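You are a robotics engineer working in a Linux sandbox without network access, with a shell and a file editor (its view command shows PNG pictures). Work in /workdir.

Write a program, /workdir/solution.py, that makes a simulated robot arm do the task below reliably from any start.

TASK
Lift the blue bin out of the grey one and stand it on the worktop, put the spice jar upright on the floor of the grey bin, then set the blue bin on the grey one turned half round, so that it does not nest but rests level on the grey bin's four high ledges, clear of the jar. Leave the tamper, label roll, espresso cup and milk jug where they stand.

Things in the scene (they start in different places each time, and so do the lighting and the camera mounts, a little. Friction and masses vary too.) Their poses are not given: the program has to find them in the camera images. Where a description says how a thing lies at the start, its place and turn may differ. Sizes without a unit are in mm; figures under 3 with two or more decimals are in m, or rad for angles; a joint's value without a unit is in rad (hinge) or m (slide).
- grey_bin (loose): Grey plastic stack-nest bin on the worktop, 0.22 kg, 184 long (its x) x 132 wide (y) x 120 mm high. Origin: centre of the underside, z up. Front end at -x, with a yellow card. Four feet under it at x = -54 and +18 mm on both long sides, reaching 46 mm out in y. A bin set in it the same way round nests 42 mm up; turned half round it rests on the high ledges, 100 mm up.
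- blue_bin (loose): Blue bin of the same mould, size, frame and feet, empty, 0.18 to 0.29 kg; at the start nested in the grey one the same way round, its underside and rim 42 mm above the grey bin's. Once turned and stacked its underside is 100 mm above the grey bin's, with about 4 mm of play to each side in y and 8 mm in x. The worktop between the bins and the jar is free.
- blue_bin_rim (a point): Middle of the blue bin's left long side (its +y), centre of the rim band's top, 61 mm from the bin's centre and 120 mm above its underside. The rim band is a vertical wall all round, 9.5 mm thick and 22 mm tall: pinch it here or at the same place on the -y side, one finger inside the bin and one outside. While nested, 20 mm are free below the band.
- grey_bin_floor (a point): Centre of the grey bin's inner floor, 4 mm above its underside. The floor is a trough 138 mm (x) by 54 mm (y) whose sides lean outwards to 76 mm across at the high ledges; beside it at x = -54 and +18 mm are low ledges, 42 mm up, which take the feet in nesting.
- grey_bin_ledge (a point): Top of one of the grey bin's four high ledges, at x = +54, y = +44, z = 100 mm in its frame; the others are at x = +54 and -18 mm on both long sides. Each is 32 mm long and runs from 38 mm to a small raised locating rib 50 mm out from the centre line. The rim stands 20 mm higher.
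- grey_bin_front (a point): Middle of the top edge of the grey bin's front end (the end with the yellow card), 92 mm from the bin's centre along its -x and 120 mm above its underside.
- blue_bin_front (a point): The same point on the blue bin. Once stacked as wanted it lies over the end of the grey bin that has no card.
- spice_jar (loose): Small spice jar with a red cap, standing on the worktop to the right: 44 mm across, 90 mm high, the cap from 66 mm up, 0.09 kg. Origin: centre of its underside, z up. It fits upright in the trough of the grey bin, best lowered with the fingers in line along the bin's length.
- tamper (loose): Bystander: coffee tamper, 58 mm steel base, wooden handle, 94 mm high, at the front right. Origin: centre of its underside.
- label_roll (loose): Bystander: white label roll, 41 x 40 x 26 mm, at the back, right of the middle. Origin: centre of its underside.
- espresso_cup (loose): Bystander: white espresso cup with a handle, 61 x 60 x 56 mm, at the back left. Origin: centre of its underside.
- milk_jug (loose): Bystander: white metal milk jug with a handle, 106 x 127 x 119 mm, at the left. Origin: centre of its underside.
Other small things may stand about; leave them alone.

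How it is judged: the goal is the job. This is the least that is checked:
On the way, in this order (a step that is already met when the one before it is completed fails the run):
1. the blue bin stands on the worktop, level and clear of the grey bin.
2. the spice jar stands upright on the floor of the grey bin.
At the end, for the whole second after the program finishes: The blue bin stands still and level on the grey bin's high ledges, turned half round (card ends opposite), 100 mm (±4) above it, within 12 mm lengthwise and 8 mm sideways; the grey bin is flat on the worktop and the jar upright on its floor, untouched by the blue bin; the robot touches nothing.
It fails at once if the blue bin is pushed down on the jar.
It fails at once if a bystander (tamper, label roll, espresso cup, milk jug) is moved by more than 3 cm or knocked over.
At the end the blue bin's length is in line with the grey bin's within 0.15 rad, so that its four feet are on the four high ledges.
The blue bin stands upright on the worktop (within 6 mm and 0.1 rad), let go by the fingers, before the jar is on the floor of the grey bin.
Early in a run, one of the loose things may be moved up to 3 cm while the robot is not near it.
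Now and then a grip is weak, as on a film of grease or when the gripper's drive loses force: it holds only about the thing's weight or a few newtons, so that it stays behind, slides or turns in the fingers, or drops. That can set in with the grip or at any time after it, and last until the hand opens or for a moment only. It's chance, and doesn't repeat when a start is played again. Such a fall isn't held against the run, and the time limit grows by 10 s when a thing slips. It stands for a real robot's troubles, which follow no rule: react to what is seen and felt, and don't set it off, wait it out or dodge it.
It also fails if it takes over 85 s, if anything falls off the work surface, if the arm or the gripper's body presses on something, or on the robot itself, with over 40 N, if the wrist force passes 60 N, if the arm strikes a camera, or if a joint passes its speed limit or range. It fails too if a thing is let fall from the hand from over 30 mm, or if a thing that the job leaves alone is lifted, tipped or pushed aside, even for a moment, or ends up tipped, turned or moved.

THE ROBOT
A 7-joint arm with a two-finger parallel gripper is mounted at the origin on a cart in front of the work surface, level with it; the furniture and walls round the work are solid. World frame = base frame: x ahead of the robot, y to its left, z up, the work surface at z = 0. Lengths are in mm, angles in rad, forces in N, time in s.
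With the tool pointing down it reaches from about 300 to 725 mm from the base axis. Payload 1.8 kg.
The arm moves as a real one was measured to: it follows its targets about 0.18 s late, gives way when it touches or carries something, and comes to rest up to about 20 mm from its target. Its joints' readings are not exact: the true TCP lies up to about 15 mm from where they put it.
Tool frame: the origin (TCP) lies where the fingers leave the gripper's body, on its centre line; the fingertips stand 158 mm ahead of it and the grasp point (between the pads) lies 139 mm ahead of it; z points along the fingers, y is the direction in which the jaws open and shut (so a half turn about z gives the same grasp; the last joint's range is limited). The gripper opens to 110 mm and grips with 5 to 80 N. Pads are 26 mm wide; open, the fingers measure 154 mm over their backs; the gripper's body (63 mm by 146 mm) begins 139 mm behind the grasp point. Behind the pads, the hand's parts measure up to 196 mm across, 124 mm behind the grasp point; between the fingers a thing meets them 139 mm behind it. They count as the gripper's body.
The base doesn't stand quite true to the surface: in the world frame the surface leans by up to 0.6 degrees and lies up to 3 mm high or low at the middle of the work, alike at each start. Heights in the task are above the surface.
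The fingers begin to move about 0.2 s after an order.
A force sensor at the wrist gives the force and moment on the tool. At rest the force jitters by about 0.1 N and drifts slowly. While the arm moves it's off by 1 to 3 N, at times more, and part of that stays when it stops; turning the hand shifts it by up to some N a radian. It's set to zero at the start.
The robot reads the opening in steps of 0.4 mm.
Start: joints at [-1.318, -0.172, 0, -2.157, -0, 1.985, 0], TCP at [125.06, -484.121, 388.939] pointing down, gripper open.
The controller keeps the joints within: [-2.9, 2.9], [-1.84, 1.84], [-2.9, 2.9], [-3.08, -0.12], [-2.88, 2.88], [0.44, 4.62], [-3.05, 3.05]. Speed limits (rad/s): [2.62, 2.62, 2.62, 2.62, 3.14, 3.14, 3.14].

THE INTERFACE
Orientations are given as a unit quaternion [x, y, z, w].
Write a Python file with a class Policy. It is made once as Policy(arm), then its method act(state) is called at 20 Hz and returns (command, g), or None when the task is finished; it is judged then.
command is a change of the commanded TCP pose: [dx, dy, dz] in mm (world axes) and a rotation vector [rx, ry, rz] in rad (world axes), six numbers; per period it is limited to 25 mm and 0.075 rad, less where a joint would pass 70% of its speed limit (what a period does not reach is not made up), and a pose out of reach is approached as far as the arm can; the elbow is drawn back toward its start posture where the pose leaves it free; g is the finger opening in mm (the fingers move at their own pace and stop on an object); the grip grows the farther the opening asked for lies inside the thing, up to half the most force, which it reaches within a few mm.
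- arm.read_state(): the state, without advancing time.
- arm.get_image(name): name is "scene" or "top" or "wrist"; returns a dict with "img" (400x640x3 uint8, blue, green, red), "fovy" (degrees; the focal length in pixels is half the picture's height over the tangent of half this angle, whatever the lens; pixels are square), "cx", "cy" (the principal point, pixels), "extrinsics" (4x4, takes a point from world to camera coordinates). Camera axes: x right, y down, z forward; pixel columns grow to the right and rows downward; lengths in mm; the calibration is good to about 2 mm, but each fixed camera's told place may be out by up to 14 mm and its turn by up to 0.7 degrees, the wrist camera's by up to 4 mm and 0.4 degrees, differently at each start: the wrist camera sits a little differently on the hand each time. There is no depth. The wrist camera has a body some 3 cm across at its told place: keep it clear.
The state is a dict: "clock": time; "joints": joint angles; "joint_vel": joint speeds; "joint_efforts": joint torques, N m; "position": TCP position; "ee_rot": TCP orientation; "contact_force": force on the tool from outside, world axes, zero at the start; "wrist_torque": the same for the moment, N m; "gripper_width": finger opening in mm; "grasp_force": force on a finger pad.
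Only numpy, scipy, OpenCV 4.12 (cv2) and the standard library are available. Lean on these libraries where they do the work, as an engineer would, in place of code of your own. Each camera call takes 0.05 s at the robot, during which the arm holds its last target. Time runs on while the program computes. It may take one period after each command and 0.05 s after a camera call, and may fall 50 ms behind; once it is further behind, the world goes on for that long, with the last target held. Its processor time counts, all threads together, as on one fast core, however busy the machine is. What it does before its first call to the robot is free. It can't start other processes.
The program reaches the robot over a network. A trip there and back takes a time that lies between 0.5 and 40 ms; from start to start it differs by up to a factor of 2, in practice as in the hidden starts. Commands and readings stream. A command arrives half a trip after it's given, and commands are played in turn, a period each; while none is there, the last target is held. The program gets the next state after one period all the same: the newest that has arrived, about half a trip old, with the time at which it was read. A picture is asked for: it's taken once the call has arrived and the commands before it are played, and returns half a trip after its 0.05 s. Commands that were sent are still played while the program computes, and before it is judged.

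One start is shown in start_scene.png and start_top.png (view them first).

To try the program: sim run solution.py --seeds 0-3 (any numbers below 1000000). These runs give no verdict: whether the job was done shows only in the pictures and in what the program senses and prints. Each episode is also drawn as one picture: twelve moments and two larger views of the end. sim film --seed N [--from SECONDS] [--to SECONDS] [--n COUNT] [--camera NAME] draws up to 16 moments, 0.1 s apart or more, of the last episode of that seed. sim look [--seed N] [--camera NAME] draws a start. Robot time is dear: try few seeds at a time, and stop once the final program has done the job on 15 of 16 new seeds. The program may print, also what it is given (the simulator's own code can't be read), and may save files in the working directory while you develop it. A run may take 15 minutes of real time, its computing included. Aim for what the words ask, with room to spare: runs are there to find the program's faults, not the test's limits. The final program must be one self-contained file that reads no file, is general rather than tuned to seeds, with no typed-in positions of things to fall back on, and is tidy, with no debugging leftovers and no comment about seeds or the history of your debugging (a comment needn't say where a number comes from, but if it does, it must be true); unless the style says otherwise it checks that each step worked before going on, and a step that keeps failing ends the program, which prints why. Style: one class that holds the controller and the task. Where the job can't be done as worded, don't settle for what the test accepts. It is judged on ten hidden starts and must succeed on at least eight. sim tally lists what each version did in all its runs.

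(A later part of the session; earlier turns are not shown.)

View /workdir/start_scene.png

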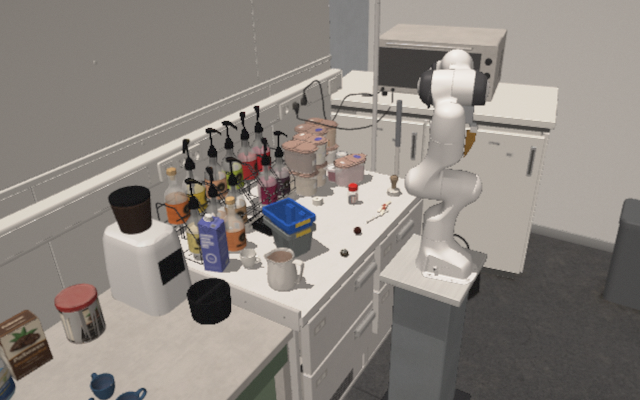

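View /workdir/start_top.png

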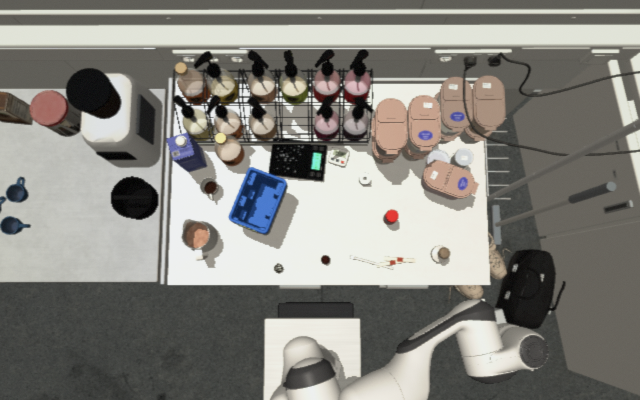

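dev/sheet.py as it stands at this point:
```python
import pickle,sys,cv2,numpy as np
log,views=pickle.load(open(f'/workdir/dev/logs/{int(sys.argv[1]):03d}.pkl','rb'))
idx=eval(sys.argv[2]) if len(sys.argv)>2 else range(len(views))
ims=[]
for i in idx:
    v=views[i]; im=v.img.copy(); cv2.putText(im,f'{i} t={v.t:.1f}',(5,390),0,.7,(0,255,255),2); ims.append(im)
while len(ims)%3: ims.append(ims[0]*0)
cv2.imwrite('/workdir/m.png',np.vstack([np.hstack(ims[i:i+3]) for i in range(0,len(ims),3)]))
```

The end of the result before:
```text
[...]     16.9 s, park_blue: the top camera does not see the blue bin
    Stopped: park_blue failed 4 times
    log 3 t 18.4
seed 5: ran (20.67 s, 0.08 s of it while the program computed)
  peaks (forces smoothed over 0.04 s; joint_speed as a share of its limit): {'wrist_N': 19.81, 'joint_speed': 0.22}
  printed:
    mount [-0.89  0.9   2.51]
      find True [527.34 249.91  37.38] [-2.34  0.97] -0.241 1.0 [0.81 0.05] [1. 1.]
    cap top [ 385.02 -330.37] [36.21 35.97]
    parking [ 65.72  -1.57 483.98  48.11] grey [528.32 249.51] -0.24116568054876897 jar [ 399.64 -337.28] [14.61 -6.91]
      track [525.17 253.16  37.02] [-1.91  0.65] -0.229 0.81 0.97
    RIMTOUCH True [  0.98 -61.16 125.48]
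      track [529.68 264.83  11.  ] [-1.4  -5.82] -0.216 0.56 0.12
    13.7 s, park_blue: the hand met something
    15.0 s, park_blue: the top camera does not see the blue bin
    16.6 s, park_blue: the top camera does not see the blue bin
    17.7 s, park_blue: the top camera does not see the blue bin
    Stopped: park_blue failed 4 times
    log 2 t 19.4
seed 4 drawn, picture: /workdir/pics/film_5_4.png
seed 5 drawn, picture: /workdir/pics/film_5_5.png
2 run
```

```bash
cd /workdir; python3 dev/sheet.py 3 "range(6)"; cp m.png m2.png; python3 dev/sheet.py 2 "[0,2,4,5,6]"; python3 -c "
import cv2,numpy as np; cv2.imwrite('m.png',np.vstack([cv2.imread('m2.png'),cv2.imread('m.png')]))
import pickle
for n in (3,2):
  log,views=pickle.load(open(f'dev/logs/00{n}.pkl','rb'))
  for st,t,s,g in log:
    c=st['clock']
    if n==3 and 7.5<c<9.5: print(round(c,2),np.round(t[:3,3],1),np.round(st['position']-t[:3,3],1),np.round(st['contact_force'],1),g,round(st['gripper_width'],1),round(st['grasp_force'],1))
"
```

View /workdir/m.png

```text
7.53 [467.   22.6 322. ] [-1.  -0.1 -0.5] [ 1.2 -1.8  1.7] 0 0.4 0.9
7.58 [467.   22.6 322. ] [-1.  -0.2 -0.5] [ 1.2 -1.7  1.6] 0 0.4 0.8
7.63 [467.   22.6 322. ] [-1.  -0.2 -0.5] [ 1.2 -1.7  1.4] 0 0.4 0.8
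7.68 [467.   22.6 322. ] [-1.  -0.2 -0.5] [ 1.3 -1.7  1.3] 0 0.4 0.8
7.73 [467.   22.6 322. ] [-1.  -0.2 -0.5] [ 1.3 -1.7  1.4] 0 0.4 0.7
7.78 [467.   22.6 322. ] [-1.  -0.1 -0.5] [ 1.3 -1.6  1.4] 0 0.4 0.7
7.83 [467.   22.6 321.6] [-1.  -0.1 -0. ] [ 1.5 -1.6  1.2] 0 0.4 0.7
7.88 [467.   22.6 321.2] [-1.  -0.1  0.4] [ 1.7 -1.6  1.2] 0 0.4 0.7
7.93 [467.   22.6 320.8] [-1.  -0.1  0.8] [ 1.4 -1.4  1.1] 0 0.4 0.6
7.98 [467.   22.6 320.4] [-1.  -0.1  1.2] [ 1.5 -1.4  1.1] 0 0.4 0.6
8.03 [467.   22.6 320. ] [-1.  -0.1  1.6] [ 1.5 -1.3  1. ] 0 0.4 0.6
8.08 [467.   22.6 319.6] [-1.  -0.1  2. ] [ 1.5 -1.4  0.9] 0 0.4 0.6
8.13 [467.   22.6 319.2] [-1.  -0.1  2.4] [ 1.5 -1.4  0.8] 0 0.4 0.5
8.18 [467.   22.6 318.8] [-1.  -0.1  2.8] [ 1.5 -1.4  0.7] 0 0.4 0.5
8.23 [467.   22.6 318.4] [-1.  -0.1  3.2] [ 1.5 -1.3  1.1] 0 0.4 0.6
8.28 [467.   22.6 318. ] [-1.  -0.1  3.5] [ 1.2 -1.3  1.6] 0 0.4 0.8
8.33 [467.   22.6 317.6] [-0.9 -0.1  3.8] [ 0.8 -1.1  2.2] 0 0.4 1.2
8.38 [467.   22.6 317.2] [-0.9 -0.2  4.1] [ 0.6 -1.3  2.8] 0 0.4 1.5
8.43 [467.   22.6 316.8] [-0.9 -0.2  4.4] [ 0.4 -1.2  3.3] 0 0.4 1.7
8.48 [467.   22.6 316.4] [-0.9 -0.3  4.8] [ 0.1 -1.3  3.8] 0 0.4 2.0
8.53 [467.   22.6 316. ] [-0.8 -0.3  5.1] [-0.1 -1.4  4.1] 0 0.4 2.2
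8.58 [467.   22.6 315.6] [-0.7 -0.3  5.5] [-0.2 -1.6  4.6] 0 0.4 2.4
8.63 [467.   22.6 315.2] [-0.6 -0.3  5.8] [-0.4 -1.7  5.4] 0 0.4 2.8
8.68 [467.   22.6 314.8] [-0.4 -0.3  6.1] [-0.6 -1.6  6.6] 0 0.4 3.3
8.73 [467.   22.6 314.4] [-0.4 -0.3  6.5] [-0.9 -1.7  7.1] 0 0.4 3.6
8.78 [467.   22.6 314. ] [-0.4 -0.3  6.9] [-1.  -1.7  7.6] 0 0.4 3.8
8.83 [467.   22.6 320.8] [-0.4 -0.2  0. ] [-1.4 -1.8  8.3] 0 0.4 4.2
8.88 [467.   22.6 323.1] [-0.4 -0.2 -2.4] [-1.7 -1.9  9.3] 0 0.4 4.6
8.93 [466.9  22.6 327.7] [-0.3 -0.3 -7. ] [-1.8 -2.   9.6] 0 0.4 4.9
8.98 [466.9  22.6 330. ] [-0.  -0.3 -9. ] [-0.1 -1.5  5.3] 0 0.4 2.8
9.03 [466.9  22.4 330.7] [ 0.3  0.1 -9.2] [ 0.7 -1.3  2. ] 34.0 0.4 0.9
9.08 [466.9  21.9 332. ] [  0.4   0.8 -10.2] [ 1.7 -1.1  0.2] 34.0 0.4 0.0
9.13 [467.   21.7 332.7] [  0.7   1.5 -10.5] [ 1.7 -1.   0.4] 34.0 0.4 0.0
9.18 [467.   21.7 332.7] [  1.    1.9 -10.1] [ 1.2 -0.4  0.4] 34.0 0.4 0.0
9.23 [467.   21.7 332.7] [ 1.3  2.1 -9.6] [ 1.7 -0.9  0.2] 34.0 0.4 0.0
9.28 [467.   21.7 332.7] [ 1.8  2.1 -9. ] [ 1.6 -1.  -0.6] 34.0 7.2 0.0
9.33 [467.   21.7 332.7] [ 2.5  2.  -8. ] [ 1.5 -0.6  0.1] 34.0 22.3 0.0
9.38 [467.   21.7 332.7] [ 3.3  1.7 -6.7] [ 1.5 -0.7  0.1] 34.0 29.9 0.0
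9.43 [467.   21.7 332.7] [ 4.   1.3 -5.5] [ 1.3 -0.4  0.1] 34.0 32.5 0.0
9.48 [467.   21.7 332.7] [ 4.3  0.8 -4.5] [ 1.9 -0.7  0.6] 34.0 33.6 0.0
```

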